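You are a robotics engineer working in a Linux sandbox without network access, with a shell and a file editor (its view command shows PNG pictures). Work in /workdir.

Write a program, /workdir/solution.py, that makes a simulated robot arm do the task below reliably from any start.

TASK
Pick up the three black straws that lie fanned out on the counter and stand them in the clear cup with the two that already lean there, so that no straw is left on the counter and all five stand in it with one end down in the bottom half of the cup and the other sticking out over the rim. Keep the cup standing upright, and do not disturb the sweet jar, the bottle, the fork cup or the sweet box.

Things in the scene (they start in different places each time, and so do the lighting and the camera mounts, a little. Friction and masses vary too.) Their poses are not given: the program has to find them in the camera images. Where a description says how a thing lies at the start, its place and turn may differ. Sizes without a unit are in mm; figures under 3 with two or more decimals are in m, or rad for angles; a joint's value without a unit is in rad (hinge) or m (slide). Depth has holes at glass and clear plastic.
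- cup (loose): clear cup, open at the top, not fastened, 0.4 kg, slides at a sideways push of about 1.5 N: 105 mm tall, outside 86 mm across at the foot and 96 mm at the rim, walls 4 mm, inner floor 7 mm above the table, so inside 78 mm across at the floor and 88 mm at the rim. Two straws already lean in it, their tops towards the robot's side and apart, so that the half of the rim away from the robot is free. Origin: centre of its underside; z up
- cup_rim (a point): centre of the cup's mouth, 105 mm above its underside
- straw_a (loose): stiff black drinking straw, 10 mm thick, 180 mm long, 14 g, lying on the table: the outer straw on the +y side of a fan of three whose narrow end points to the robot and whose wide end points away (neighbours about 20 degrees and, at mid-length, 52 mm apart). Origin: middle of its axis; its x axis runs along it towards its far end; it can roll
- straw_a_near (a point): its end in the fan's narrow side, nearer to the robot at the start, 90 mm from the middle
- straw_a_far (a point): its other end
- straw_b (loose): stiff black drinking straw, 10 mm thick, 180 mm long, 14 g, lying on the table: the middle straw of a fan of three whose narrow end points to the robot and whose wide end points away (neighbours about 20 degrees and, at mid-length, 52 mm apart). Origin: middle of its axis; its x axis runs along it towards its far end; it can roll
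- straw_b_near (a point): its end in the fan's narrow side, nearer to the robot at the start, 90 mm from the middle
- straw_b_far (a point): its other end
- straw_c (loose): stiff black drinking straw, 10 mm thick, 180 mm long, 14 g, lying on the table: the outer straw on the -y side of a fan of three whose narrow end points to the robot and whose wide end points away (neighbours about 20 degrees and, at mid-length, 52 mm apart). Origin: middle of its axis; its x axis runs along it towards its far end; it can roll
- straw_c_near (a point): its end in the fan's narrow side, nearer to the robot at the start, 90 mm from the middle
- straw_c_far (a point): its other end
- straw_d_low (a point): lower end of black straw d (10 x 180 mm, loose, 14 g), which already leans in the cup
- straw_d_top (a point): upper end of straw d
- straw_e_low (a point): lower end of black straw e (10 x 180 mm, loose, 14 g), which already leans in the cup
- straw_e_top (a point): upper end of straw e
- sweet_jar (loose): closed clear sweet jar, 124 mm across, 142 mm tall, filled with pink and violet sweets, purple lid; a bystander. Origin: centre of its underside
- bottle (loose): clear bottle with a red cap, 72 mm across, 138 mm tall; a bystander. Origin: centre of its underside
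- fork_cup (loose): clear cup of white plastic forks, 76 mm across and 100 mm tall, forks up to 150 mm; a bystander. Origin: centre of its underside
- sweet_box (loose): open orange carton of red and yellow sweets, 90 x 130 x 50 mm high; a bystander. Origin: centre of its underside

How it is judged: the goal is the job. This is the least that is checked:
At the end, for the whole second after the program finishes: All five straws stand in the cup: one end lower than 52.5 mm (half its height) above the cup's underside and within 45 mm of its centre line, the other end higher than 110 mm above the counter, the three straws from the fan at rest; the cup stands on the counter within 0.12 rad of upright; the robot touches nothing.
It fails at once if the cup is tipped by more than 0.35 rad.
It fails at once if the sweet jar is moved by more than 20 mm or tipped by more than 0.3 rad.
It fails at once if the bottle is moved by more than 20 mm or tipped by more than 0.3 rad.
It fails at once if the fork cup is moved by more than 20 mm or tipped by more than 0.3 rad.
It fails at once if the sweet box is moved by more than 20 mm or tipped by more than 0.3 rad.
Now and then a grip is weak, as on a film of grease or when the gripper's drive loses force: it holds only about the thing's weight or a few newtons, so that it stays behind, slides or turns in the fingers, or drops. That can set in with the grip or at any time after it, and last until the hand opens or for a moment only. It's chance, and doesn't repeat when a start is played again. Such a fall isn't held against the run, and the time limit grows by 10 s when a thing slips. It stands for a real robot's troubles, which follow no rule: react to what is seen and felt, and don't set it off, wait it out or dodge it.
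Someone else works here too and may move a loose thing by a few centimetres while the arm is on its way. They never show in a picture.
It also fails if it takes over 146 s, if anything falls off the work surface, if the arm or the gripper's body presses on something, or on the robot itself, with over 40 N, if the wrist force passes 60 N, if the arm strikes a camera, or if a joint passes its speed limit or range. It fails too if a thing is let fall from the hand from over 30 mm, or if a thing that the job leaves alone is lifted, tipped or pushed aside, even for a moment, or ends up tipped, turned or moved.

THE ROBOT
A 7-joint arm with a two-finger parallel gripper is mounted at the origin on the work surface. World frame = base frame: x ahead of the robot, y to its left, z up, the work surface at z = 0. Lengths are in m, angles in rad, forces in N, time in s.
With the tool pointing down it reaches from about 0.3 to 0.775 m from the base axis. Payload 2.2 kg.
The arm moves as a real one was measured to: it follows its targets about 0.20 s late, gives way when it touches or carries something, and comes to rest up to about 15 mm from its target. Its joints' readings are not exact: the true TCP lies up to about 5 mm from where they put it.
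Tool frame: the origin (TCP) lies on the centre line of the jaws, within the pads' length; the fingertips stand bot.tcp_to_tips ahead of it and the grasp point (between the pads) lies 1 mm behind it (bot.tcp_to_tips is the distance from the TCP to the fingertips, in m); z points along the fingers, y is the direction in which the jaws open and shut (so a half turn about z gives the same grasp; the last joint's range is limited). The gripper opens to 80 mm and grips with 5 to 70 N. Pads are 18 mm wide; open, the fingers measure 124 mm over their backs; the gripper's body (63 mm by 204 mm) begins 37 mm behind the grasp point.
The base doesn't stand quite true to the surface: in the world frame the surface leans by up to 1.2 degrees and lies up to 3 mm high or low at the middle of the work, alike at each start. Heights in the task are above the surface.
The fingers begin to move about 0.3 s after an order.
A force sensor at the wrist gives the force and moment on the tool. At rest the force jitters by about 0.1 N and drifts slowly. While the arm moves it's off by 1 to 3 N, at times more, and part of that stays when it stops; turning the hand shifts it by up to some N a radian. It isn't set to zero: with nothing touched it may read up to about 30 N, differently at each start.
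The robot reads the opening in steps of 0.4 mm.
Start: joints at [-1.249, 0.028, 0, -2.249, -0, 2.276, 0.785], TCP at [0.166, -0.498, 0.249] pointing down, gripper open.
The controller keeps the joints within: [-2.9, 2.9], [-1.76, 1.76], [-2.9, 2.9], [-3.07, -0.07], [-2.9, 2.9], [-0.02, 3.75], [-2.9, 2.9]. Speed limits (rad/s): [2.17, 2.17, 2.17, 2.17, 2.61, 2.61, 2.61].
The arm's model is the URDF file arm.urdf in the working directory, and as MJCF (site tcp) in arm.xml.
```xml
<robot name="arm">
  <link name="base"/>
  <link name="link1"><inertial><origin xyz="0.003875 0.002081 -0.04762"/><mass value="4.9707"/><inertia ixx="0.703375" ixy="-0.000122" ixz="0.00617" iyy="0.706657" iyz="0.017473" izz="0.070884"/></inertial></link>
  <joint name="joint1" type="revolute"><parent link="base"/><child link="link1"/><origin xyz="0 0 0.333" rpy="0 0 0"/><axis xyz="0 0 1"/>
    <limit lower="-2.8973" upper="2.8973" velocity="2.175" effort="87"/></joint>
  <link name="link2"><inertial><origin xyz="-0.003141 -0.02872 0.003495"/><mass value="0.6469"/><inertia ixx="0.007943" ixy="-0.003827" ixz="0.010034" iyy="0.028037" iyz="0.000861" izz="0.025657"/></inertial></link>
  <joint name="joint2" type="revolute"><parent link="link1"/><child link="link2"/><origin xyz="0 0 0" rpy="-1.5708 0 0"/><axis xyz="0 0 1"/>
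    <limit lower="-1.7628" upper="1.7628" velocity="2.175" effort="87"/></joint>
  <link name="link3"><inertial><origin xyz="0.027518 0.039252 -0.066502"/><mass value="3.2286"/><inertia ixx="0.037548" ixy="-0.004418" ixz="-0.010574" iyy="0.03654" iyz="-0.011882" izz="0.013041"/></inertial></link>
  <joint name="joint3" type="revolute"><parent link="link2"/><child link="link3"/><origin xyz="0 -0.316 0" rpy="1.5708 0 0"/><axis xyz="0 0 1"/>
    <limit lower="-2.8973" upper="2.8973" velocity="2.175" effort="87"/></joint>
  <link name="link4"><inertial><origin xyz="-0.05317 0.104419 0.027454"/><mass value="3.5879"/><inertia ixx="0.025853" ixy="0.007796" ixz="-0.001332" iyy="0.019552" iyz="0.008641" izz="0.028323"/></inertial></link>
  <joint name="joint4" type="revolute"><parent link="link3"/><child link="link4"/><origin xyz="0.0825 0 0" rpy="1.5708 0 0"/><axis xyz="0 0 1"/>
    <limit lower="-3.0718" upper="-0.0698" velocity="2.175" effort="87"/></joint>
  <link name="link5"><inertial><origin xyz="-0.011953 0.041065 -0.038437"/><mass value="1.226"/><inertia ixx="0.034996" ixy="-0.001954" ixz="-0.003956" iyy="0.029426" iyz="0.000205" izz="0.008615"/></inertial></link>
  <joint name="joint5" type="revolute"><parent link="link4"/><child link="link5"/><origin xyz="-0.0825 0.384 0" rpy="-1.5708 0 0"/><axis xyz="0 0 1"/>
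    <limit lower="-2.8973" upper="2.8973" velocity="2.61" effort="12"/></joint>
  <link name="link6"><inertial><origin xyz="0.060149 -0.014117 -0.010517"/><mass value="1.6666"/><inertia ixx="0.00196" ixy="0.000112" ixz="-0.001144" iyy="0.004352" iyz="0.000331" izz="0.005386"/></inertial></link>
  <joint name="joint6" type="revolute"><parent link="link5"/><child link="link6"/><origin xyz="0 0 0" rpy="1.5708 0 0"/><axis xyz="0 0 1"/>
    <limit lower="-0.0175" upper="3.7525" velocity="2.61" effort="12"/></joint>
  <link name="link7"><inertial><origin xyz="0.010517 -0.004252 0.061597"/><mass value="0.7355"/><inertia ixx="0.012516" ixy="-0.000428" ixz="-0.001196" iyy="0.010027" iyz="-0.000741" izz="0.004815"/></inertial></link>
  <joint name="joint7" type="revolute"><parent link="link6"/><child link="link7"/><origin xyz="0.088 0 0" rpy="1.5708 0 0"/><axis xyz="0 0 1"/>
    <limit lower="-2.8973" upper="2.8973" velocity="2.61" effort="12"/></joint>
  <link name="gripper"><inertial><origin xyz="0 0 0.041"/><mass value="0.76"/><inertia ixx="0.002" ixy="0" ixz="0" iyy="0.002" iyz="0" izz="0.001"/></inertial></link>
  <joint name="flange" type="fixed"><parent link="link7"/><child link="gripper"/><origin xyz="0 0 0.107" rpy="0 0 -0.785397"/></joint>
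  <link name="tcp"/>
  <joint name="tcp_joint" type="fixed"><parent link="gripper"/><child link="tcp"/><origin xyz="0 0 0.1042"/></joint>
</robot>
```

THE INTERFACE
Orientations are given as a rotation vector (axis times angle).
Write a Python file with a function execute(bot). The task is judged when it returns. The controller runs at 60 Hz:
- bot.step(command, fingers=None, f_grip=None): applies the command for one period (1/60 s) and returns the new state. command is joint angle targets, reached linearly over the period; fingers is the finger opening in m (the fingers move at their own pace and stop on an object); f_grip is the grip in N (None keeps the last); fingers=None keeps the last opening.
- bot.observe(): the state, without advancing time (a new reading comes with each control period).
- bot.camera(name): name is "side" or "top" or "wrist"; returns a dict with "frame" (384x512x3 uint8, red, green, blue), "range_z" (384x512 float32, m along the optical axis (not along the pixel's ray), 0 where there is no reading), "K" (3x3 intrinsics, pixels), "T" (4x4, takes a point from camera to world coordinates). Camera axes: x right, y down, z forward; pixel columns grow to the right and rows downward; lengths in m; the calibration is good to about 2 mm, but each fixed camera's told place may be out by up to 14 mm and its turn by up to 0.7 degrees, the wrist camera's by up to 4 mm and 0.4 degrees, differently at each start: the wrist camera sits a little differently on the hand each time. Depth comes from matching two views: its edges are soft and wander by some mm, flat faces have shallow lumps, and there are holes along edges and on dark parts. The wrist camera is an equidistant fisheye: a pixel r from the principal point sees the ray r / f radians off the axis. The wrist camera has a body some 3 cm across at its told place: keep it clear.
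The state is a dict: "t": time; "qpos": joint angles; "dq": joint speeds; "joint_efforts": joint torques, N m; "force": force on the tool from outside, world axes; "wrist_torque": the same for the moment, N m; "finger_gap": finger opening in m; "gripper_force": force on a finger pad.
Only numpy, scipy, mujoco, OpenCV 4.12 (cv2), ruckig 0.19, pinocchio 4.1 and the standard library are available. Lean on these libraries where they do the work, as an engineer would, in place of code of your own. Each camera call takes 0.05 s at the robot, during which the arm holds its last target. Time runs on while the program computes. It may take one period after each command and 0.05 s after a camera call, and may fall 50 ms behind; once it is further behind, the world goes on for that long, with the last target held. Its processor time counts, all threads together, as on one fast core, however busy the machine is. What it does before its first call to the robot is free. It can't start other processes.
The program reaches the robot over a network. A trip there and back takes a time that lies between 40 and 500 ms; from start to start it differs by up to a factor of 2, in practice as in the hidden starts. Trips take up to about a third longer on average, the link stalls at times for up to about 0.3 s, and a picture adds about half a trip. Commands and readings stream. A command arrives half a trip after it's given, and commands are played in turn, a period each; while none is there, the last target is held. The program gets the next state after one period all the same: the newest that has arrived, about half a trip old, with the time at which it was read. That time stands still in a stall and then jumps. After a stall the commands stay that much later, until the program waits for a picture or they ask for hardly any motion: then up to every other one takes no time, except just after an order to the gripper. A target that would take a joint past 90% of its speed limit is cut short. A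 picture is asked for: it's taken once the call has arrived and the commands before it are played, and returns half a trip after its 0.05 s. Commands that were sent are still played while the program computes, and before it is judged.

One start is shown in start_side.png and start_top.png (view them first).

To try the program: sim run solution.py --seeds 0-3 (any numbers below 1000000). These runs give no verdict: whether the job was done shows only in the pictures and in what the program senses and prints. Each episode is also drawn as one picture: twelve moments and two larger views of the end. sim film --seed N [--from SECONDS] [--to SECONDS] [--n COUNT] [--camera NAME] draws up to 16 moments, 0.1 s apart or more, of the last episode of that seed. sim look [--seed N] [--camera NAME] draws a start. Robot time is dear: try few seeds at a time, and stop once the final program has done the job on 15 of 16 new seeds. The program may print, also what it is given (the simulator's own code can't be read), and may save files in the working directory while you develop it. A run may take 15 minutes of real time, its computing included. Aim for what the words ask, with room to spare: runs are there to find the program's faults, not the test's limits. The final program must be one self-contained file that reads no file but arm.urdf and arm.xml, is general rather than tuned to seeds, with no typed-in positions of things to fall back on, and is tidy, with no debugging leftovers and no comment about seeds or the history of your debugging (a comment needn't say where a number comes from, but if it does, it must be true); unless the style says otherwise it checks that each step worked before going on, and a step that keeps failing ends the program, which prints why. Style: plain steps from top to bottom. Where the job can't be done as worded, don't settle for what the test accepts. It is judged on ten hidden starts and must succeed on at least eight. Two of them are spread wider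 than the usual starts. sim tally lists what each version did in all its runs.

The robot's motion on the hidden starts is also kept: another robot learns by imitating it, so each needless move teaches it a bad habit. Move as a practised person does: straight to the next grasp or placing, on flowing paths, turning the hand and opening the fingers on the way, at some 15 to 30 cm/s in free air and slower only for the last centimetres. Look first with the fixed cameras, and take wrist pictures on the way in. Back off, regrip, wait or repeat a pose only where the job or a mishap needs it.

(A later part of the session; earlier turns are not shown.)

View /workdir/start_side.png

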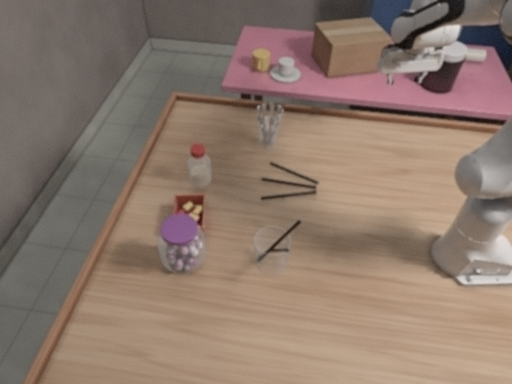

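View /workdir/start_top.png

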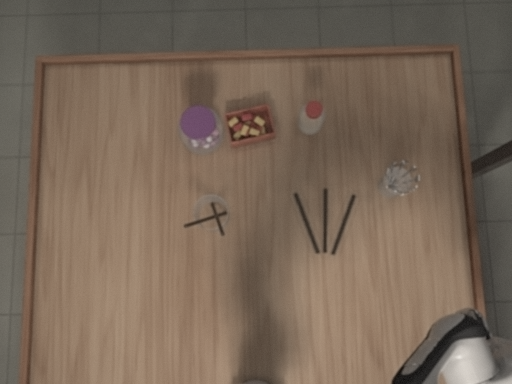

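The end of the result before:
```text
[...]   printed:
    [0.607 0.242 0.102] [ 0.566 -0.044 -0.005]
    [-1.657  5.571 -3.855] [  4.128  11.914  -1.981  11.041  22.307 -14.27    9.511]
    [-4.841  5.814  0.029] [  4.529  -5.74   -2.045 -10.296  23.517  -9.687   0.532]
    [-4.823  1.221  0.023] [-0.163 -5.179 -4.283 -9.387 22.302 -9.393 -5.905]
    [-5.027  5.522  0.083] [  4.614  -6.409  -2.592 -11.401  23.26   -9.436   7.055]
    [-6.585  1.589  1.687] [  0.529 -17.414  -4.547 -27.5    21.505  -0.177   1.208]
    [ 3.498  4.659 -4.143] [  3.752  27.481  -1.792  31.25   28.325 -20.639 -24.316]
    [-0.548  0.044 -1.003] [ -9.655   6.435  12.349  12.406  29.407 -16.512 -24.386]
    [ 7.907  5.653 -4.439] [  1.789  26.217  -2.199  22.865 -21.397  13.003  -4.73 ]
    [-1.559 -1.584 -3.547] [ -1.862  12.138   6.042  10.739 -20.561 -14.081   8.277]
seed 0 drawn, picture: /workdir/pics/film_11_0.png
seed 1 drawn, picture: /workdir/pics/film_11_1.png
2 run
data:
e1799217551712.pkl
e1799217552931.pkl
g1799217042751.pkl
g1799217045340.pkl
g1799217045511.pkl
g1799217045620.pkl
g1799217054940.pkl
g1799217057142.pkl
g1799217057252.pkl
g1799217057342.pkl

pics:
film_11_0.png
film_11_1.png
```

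```bash
cd /workdir; cat > dev/plot.py <<'E'
import numpy as np,cv2
def panel(t,ys,lim,label='',W=1800,H=200):
    im=np.full((H,W,3),255,'u1');cols=[(0,0,255),(0,160,0),(255,0,0),(0,0,0),(200,0,200)]
    X=lambda x:((x-t[0])/(t[-1]-t[0])*(W-1))
    for k in range(int(t[0]),int(t[-1])+1):
        cv2.line(im,(int(X(k)),0),(int(X(k)),H),(230,230,230));cv2.putText(im,str(k),(int(X(k)),H-3),0,.35,(0,0,0))
    Y=lambda y:(lim[1]-y)/(lim[1]-lim[0])*H
    for k in np.linspace(*lim,5):cv2.line(im,(0,int(Y(k))),(W,int(Y(k))),(200,200,200))
    for y,c in zip(ys,cols):cv2.polylines(im,[np.c_[X(t),np.clip(Y(y),-9,H+9)].astype('i4')],False,c)
    cv2.putText(im,label+' '+str(lim),(5,15),0,.5,(0,0,0));return im
E
cat > dev/v.py <<'E'
import sys; sys.path.insert(0,'dev')
from k import *; from p import *; from plot import *
fs=sorted(glob.glob('data/e*'))
log,shots,top=pickle.load(open(fs[1],'rb'))
c=np.array([l[0] for l in log]);q=np.array([l[1]['qpos'] for l in log]);t=np.array([l[1]['t'] for l in log]);dq=np.array([l[1]['dq'] for l in log]);F=np.array([l[1]['force'] for l in log])
n=np.arange(len(t))/60
for f in fs:
  lg=pickle.load(open(f,'rb'))[0];c_=np.array([l[0] for l in lg]);q_=np.array([l[1]['qpos'] for l in lg])
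  print([min(range(50),key=lambda k:np.std(q_[50:,j]-c_[50-k:len(c_)-k,j])) for j in range(7)])
ks=[min(range(50),key=lambda k:np.std(q[50:,j]-c[50-k:len(c)-k,j])) for j in range(7)]
ims=[panel(n,[(q[:,j]-np.roll(c[:,j],ks[j]))*1000,dq[:,j]*50],(-60,60),'j%d'%(j+1)) for j in range(7)]
ims.append(panel(n,list((F-F[0]).T),(-6,6),'F'));ims.append(panel(n,[np.gradient(t)*60],(0,4)))
cv2.imwrite('dev/d.png',np.vstack(ims))
rows=[]
for f in fs:
  log,shots,top=pickle.load(open(f,'rb'));r1=[];r2=[]
  for s,_ in shots:
    if len(rows)+len(r1)==1: pass
    v=View(s,True);print(v.plane.round(4),v.eye)
    h=cv2.applyColorMap(np.clip((v.h+.01)/.2*255,0,255).astype('u1'),cv2.COLORMAP_JET);h[~v.valid]=0
    r1.append(s['frame'][:,:,::-1]);r2.append(h)
  rows+=[np.hstack([r1[i] for i in(0,2,3,4)]),np.hstack([r2[i] for i in(0,2,3,4)])]
cv2.imwrite('dev/e.png',np.vstack(rows))
E
python dev/v.py
```

View /workdir/dev/d.png

View /workdir/dev/e.png

View /workdir/pics/film_11_0.png

```text
[36, 44, 37, 46, 39, 40, 39]
[37, 45, 38, 47, 41, 42, 39]
[ 0.021 -0.006 -0.012] [0.541 0.202 0.211]
[ 0.02  -0.005 -0.012] [0.538 0.2   0.144]
[ 0.009 -0.008 -0.007] [ 0.502 -0.131  0.361]
[ 0.006  0.004 -0.005] [ 0.561 -0.092  0.243]
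[ 0.007  0.004 -0.004] [ 0.494 -0.022  0.279]
[ 0.017 -0.008 -0.016] [ 0.614 -0.053  0.21 ]
[ 0.016 -0.007 -0.015] [ 0.611 -0.053  0.144]
[ 0.017  0.004 -0.01 ] [0.496 0.249 0.362]
[ 0.015  0.009 -0.011] [0.555 0.283 0.244]
[ 0.015  0.01  -0.011] [0.49  0.356 0.278]
```

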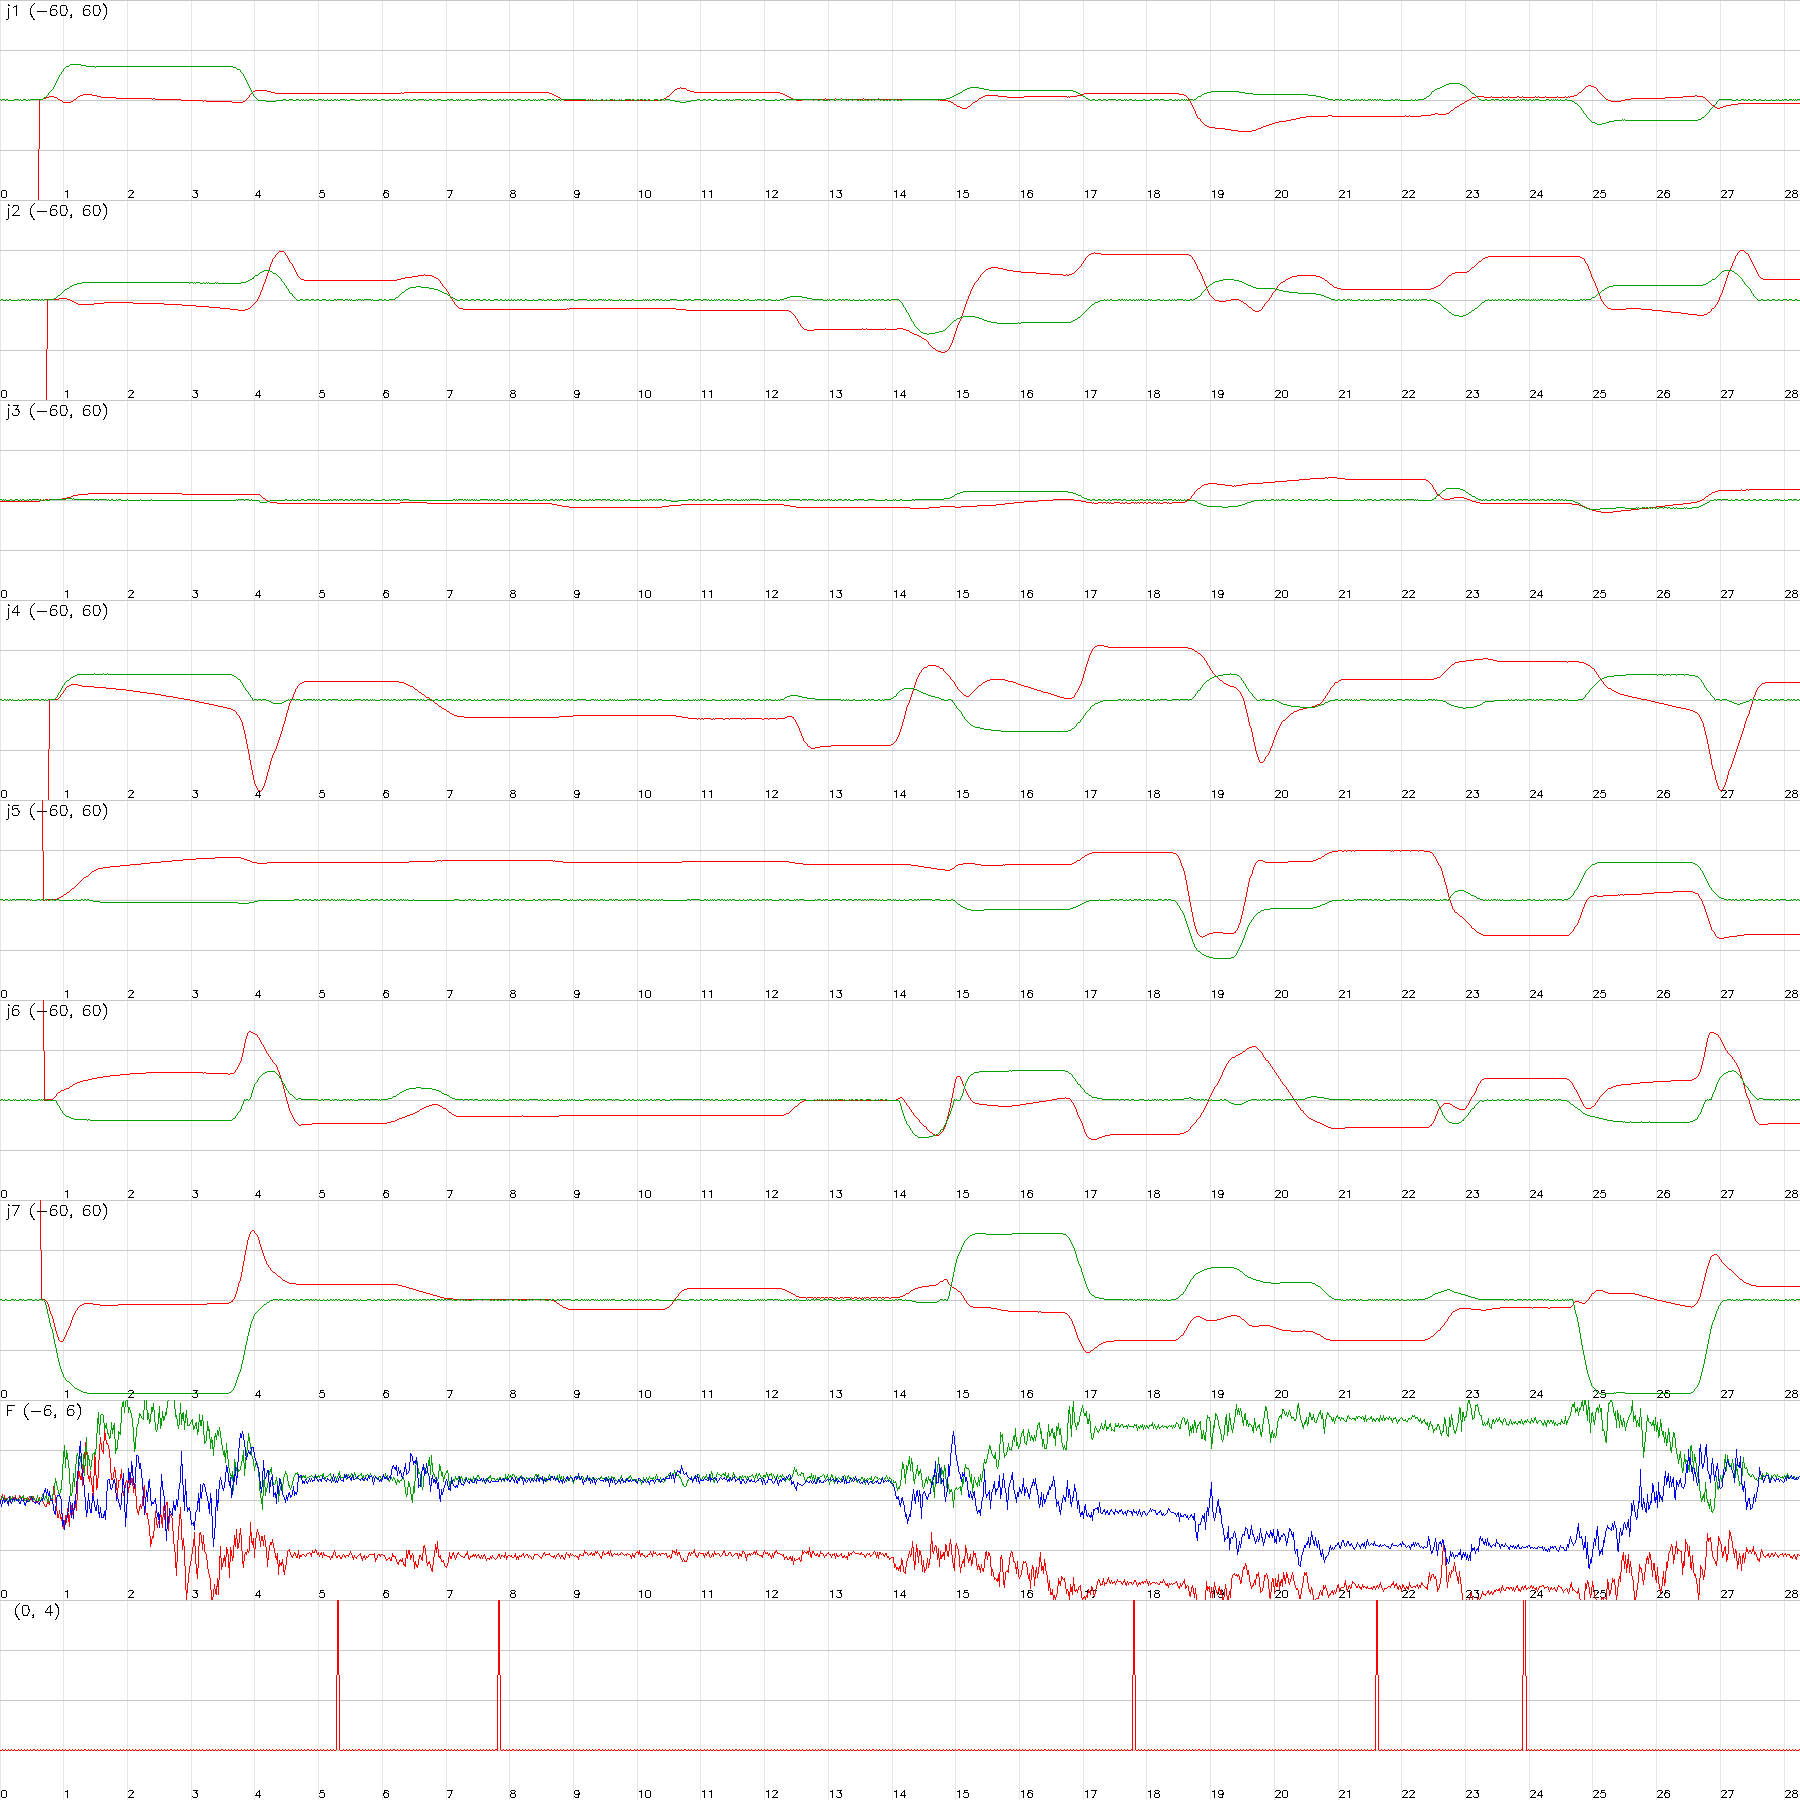

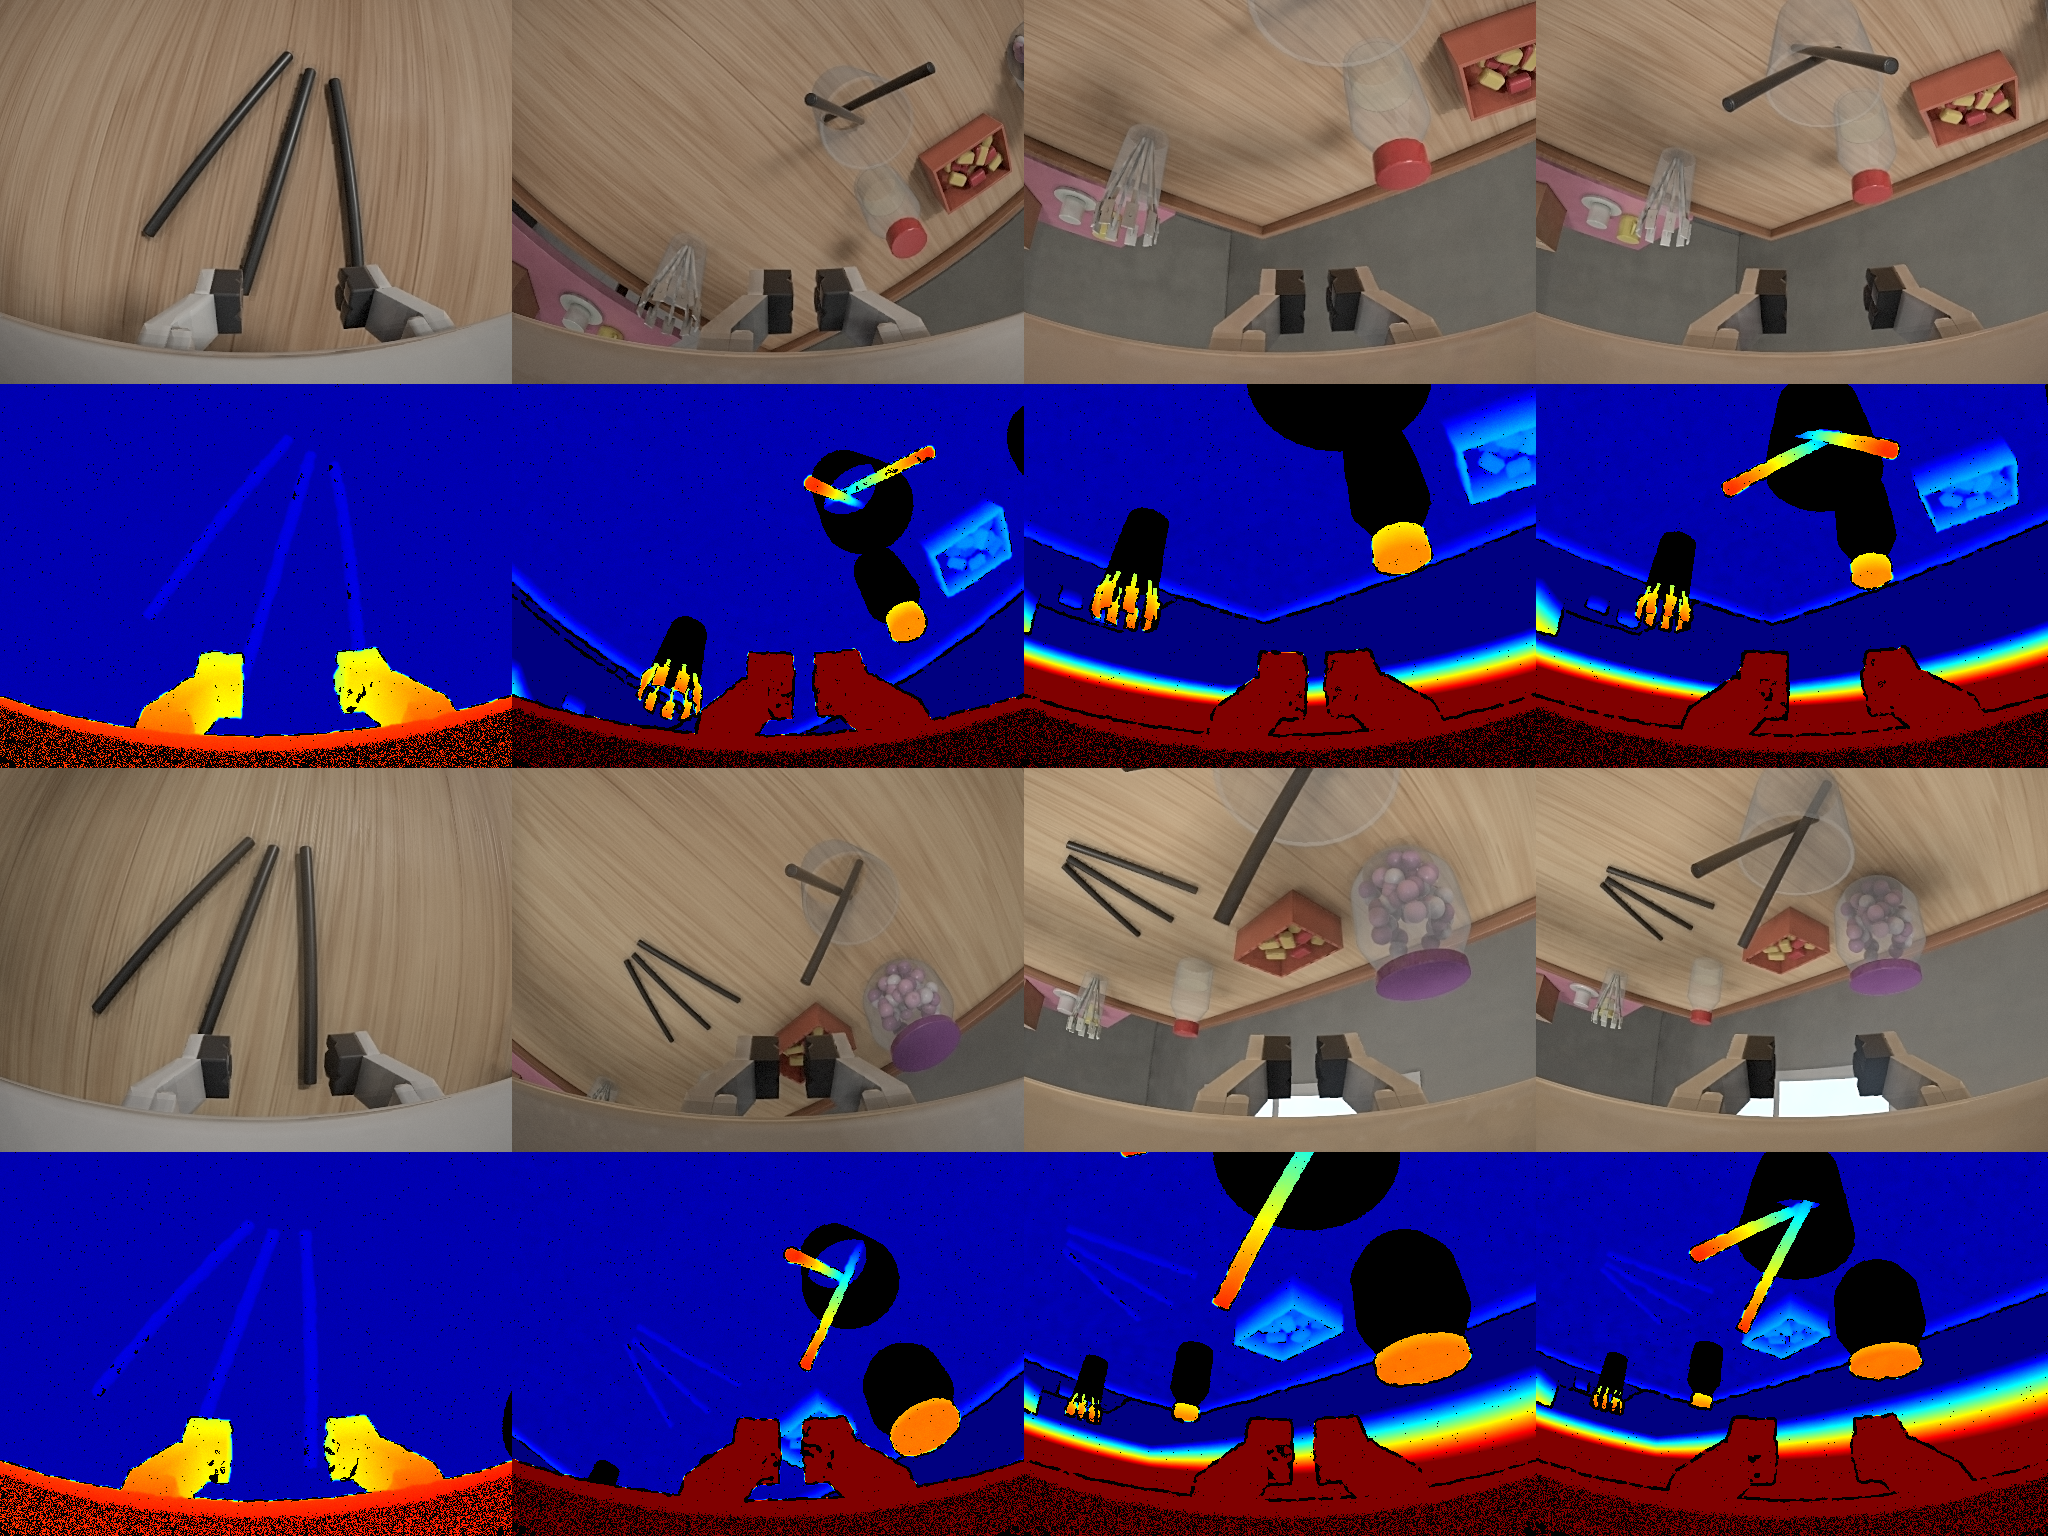

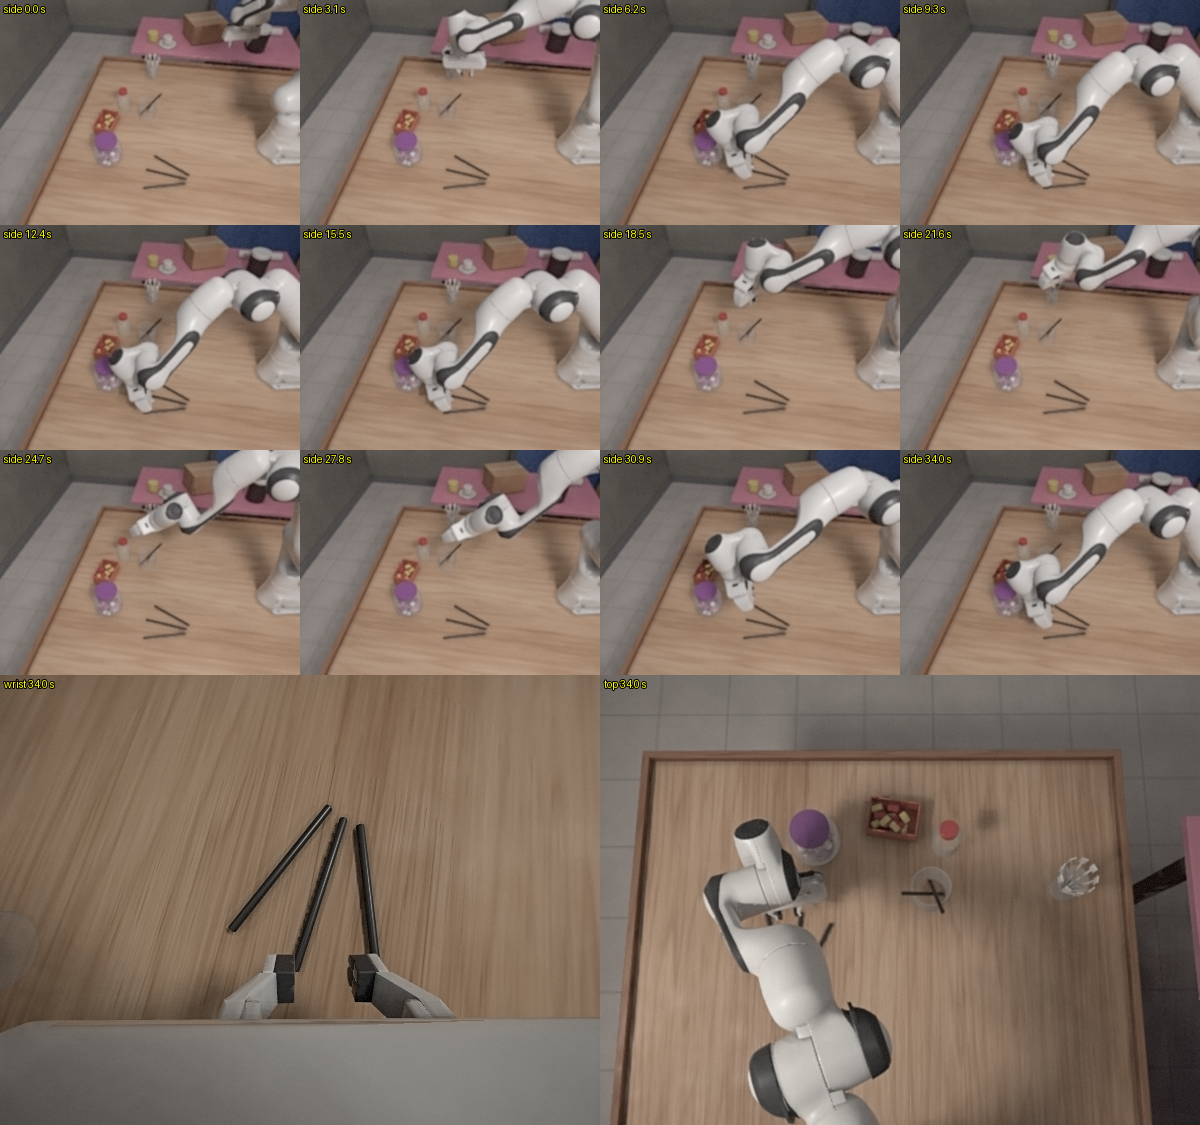

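```bash
cd /workdir; cat > dev/id.py <<'E'
import sys; sys.path.insert(0,'dev')
from k import *; from plot import *
from scipy.signal import savgol_filter as sg
for f in sorted(glob.glob('data/e*')):
    log=pickle.load(open(f,'rb'))[0]
    c=np.array([l[0] for l in log]);G=lambda k:np.array([l[1][k] for l in log]);q=G('qpos');dq=G('dq');tau=G('joint_efforts')
    ddq=sg(dq,9,2,deriv=1,delta=1/60,axis=0)
    g=np.array([pin.computeGeneralizedGravity(M,D,a).copy() for a in q])
    rn=np.array([pin.rnea(M,D,a,b,cc).copy() for a,b,cc in zip(q,dq,ddq)])
    J=np.array([pin.computeFrameJacobian(M,D,a,F,pin.LOCAL_WORLD_ALIGNED).copy() for a in q])
    best=None
    # K e - D dq - fric = inertial torque; scale fixed through inertia, so use efforts too
    for name,y in (('tau',tau-g),):
      for k in range(20,40):
        e=np.roll(c,k,0)-q;cols=[]
        for x in (e,-dq):
            for j in range(7):
                a=np.zeros_like(x);a[:,j]=x[:,j];cols.append(a)
            for sl in(slice(0,3),slice(3,6)):
                cols.append(np.einsum('nij,nik,nk->nj',J[:,sl],J[:,sl],x))
        for j in range(7):
            a=np.zeros_like(x);a[:,j]=1;cols.append(a)
        A=np.stack(cols,-1)[60:].reshape(-1,len(cols));b=y[60:].ravel()
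        x=np.linalg.lstsq(A,b,rcond=None)[0];r=np.std(A@x-b)
        if best is None or r<best[0]:best=(r,k,x,(A@x).reshape(-1,7))
    print(best[:2],'\n',best[2][:9],'\n',best[2][9:18],'\n',best[2][18:])
    n=np.arange(len(q))[60:]/60
    cv2.imwrite('dev/d.png',np.vstack([panel(n,[(tau-g)[60:,j],best[3][:,j],dq[60:,j]*3,(rn-g)[60:,j]],(-3,3),'j%d'%(j+1)) for j in range(7)]))
E
python dev/id.py
```

View /workdir/dev/d.png

```text
(np.float64(0.18669796759890406), 29) 
 [ 48.736  38.205  61.643  18.445  33.719  25.179  14.807 291.657  11.043] 
 [ 6.403  7.683  8.949  4.101  3.881  2.564  1.965 30.513  1.811] 
 [-0.18  -0.029  0.013  0.013 -0.038  0.014 -0.051]
(np.float64(0.18472655859759374), 29) 
 [ 53.744  42.925  54.011  22.008  39.005  28.629  14.376 274.398   6.519] 
 [ 6.763  9.295  6.897  5.567  4.857  3.378  1.858 27.498  1.285] 
 [-0.202 -0.102 -0.033  0.102 -0.011  0.035 -0.041]
```

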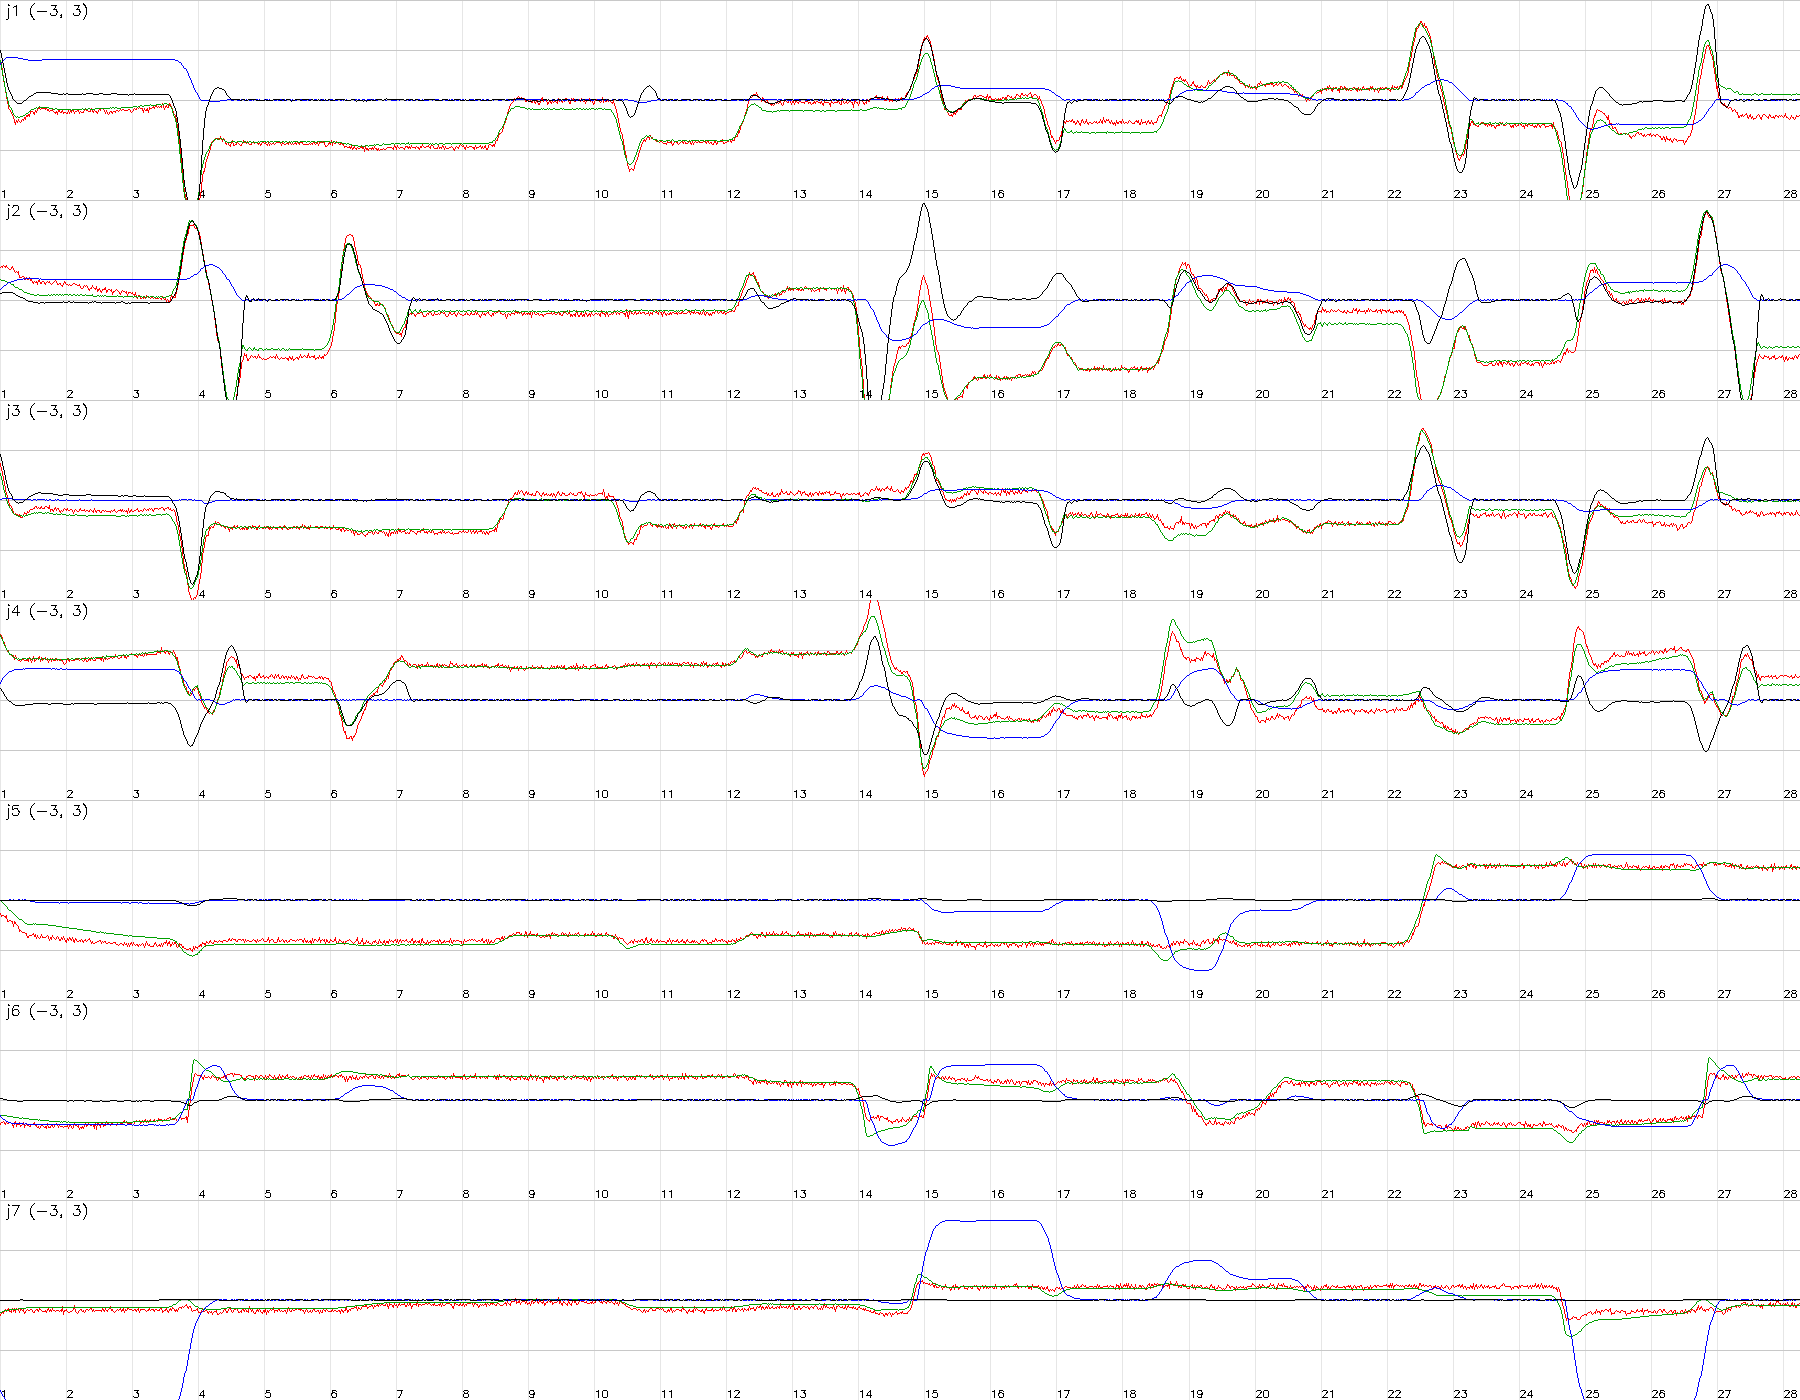

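```bash
cd /workdir; cat > dev/id2.py <<'E'
import sys; sys.path.insert(0,'dev')
from k import *; from plot import *
from scipy.signal import savgol_filter as sg
for f in sorted(glob.glob('data/e*')):
    log=pickle.load(open(f,'rb'))[0]
    c=np.array([l[0] for l in log]);G=lambda k:np.array([l[1][k] for l in log]);q=G('qpos');dq=G('dq');tau=G('joint_efforts')
    ddq=sg(dq,9,2,deriv=1,delta=1/60,axis=0)
    g=np.array([pin.computeGeneralizedGravity(M,D,a).copy() for a in q])
    rn=np.array([pin.rnea(M,D,a,b,cc).copy() for a,b,cc in zip(q,dq,ddq)])+ddq*[.17,.142,.112,.115,.0456,.042,.029]
    J=np.array([pin.computeFrameJacobian(M,D,a,F,pin.LOCAL_WORLD_ALIGNED).copy() for a in q])
    def cols(x):
        o=[]
        for j in range(7):
            a=np.zeros_like(x);a[:,j]=x[:,j];o.append(a)
        for sl in(slice(0,3),slice(3,6)): o.append(np.einsum('nij,nik,nk->nj',J[:,sl],J[:,sl],x))
        return np.stack(o,-1)
    rest=(np.abs(c-np.roll(c,50,0)).max(1)<1e-4)
    A=cols(c-q)[rest].reshape(-1,9);b=(tau-g)[rest].ravel();x=np.linalg.lstsq(A,b,rcond=None)[0];print('K',x,np.std(A@x-b))
    Kx=x
    best=[]
    for k in np.arange(20,36,.5):
        cd=(np.roll(c,int(k),0)+np.roll(c,int(k+.5),0))/2
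        b=(tau-g-cols(cd-q)@Kx)[60:].ravel();A=cols(-dq)[60:].reshape(-1,9);x=np.linalg.lstsq(A,b,rcond=None)[0];best.append((np.std(A@x-b),k,x))
    print(min(best,key=lambda a:a[0]))
    fr=tau-rn
    for j in range(7):
        m=np.abs(dq[:,j])>.03;A=np.c_[np.sign(dq[m,j]),np.ones(m.sum()),dq[m,j]];x=np.linalg.lstsq(A,fr[m,j],rcond=None)[0];print(j,x,np.std(A@x-fr[m,j]).round(3))
    n=np.arange(len(q))[60:]/60
    cv2.imwrite('dev/d.png',np.vstack([panel(n,[fr[60:,j],dq[60:,j]*3,g[60:,j]/20],(-3,3),'j%d'%(j+1),H=150) for j in range(7)]))
E
python dev/id2.py
```

View /workdir/dev/d.png

```text
K [ 21.891  39.594  67.303  23.391  34.672  23.876  14.637 290.027  12.551] 0.15125216623340024
(np.float64(0.20643903115302412), np.float64(29.0), array([ 3.477,  8.118,  9.894,  5.464,  4.052,  2.341,  1.872, 29.844,  2.065]))
0 [ 0.733 -0.606 -1.254] 0.169
1 [ 1.335 -1.054 -0.594] 0.191
2 [ 0.241 -0.49   1.519] 0.242
3 [0.839 0.491 0.219] 0.111
4 [ 1.172 -0.131 -0.075] 0.052
5 [ 0.678 -0.014 -0.053] 0.063
6 [ 0.399  0.013 -0.076] 0.048
K [ 40.043  43.399  74.069  20.525  35.375  26.604  16.216 328.225   7.745] 0.17913178157372886
(np.float64(0.20345171183964258), np.float64(30.0), array([ 4.42 ,  9.24 ,  8.227,  5.023,  3.651,  2.407,  1.932, 28.906,  1.307]))
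0 [ 1.008 -0.517 -2.345] 0.207
1 [ 1.285 -1.058 -0.257] 0.201
2 [ 0.654 -0.153 -1.868] 0.151
3 [ 0.966  0.465 -0.085] 0.115
4 [ 1.202 -0.14  -0.11 ] 0.05
5 [ 0.686 -0.01  -0.157] 0.083
6 [ 0.405  0.014 -0.055] 0.047
```

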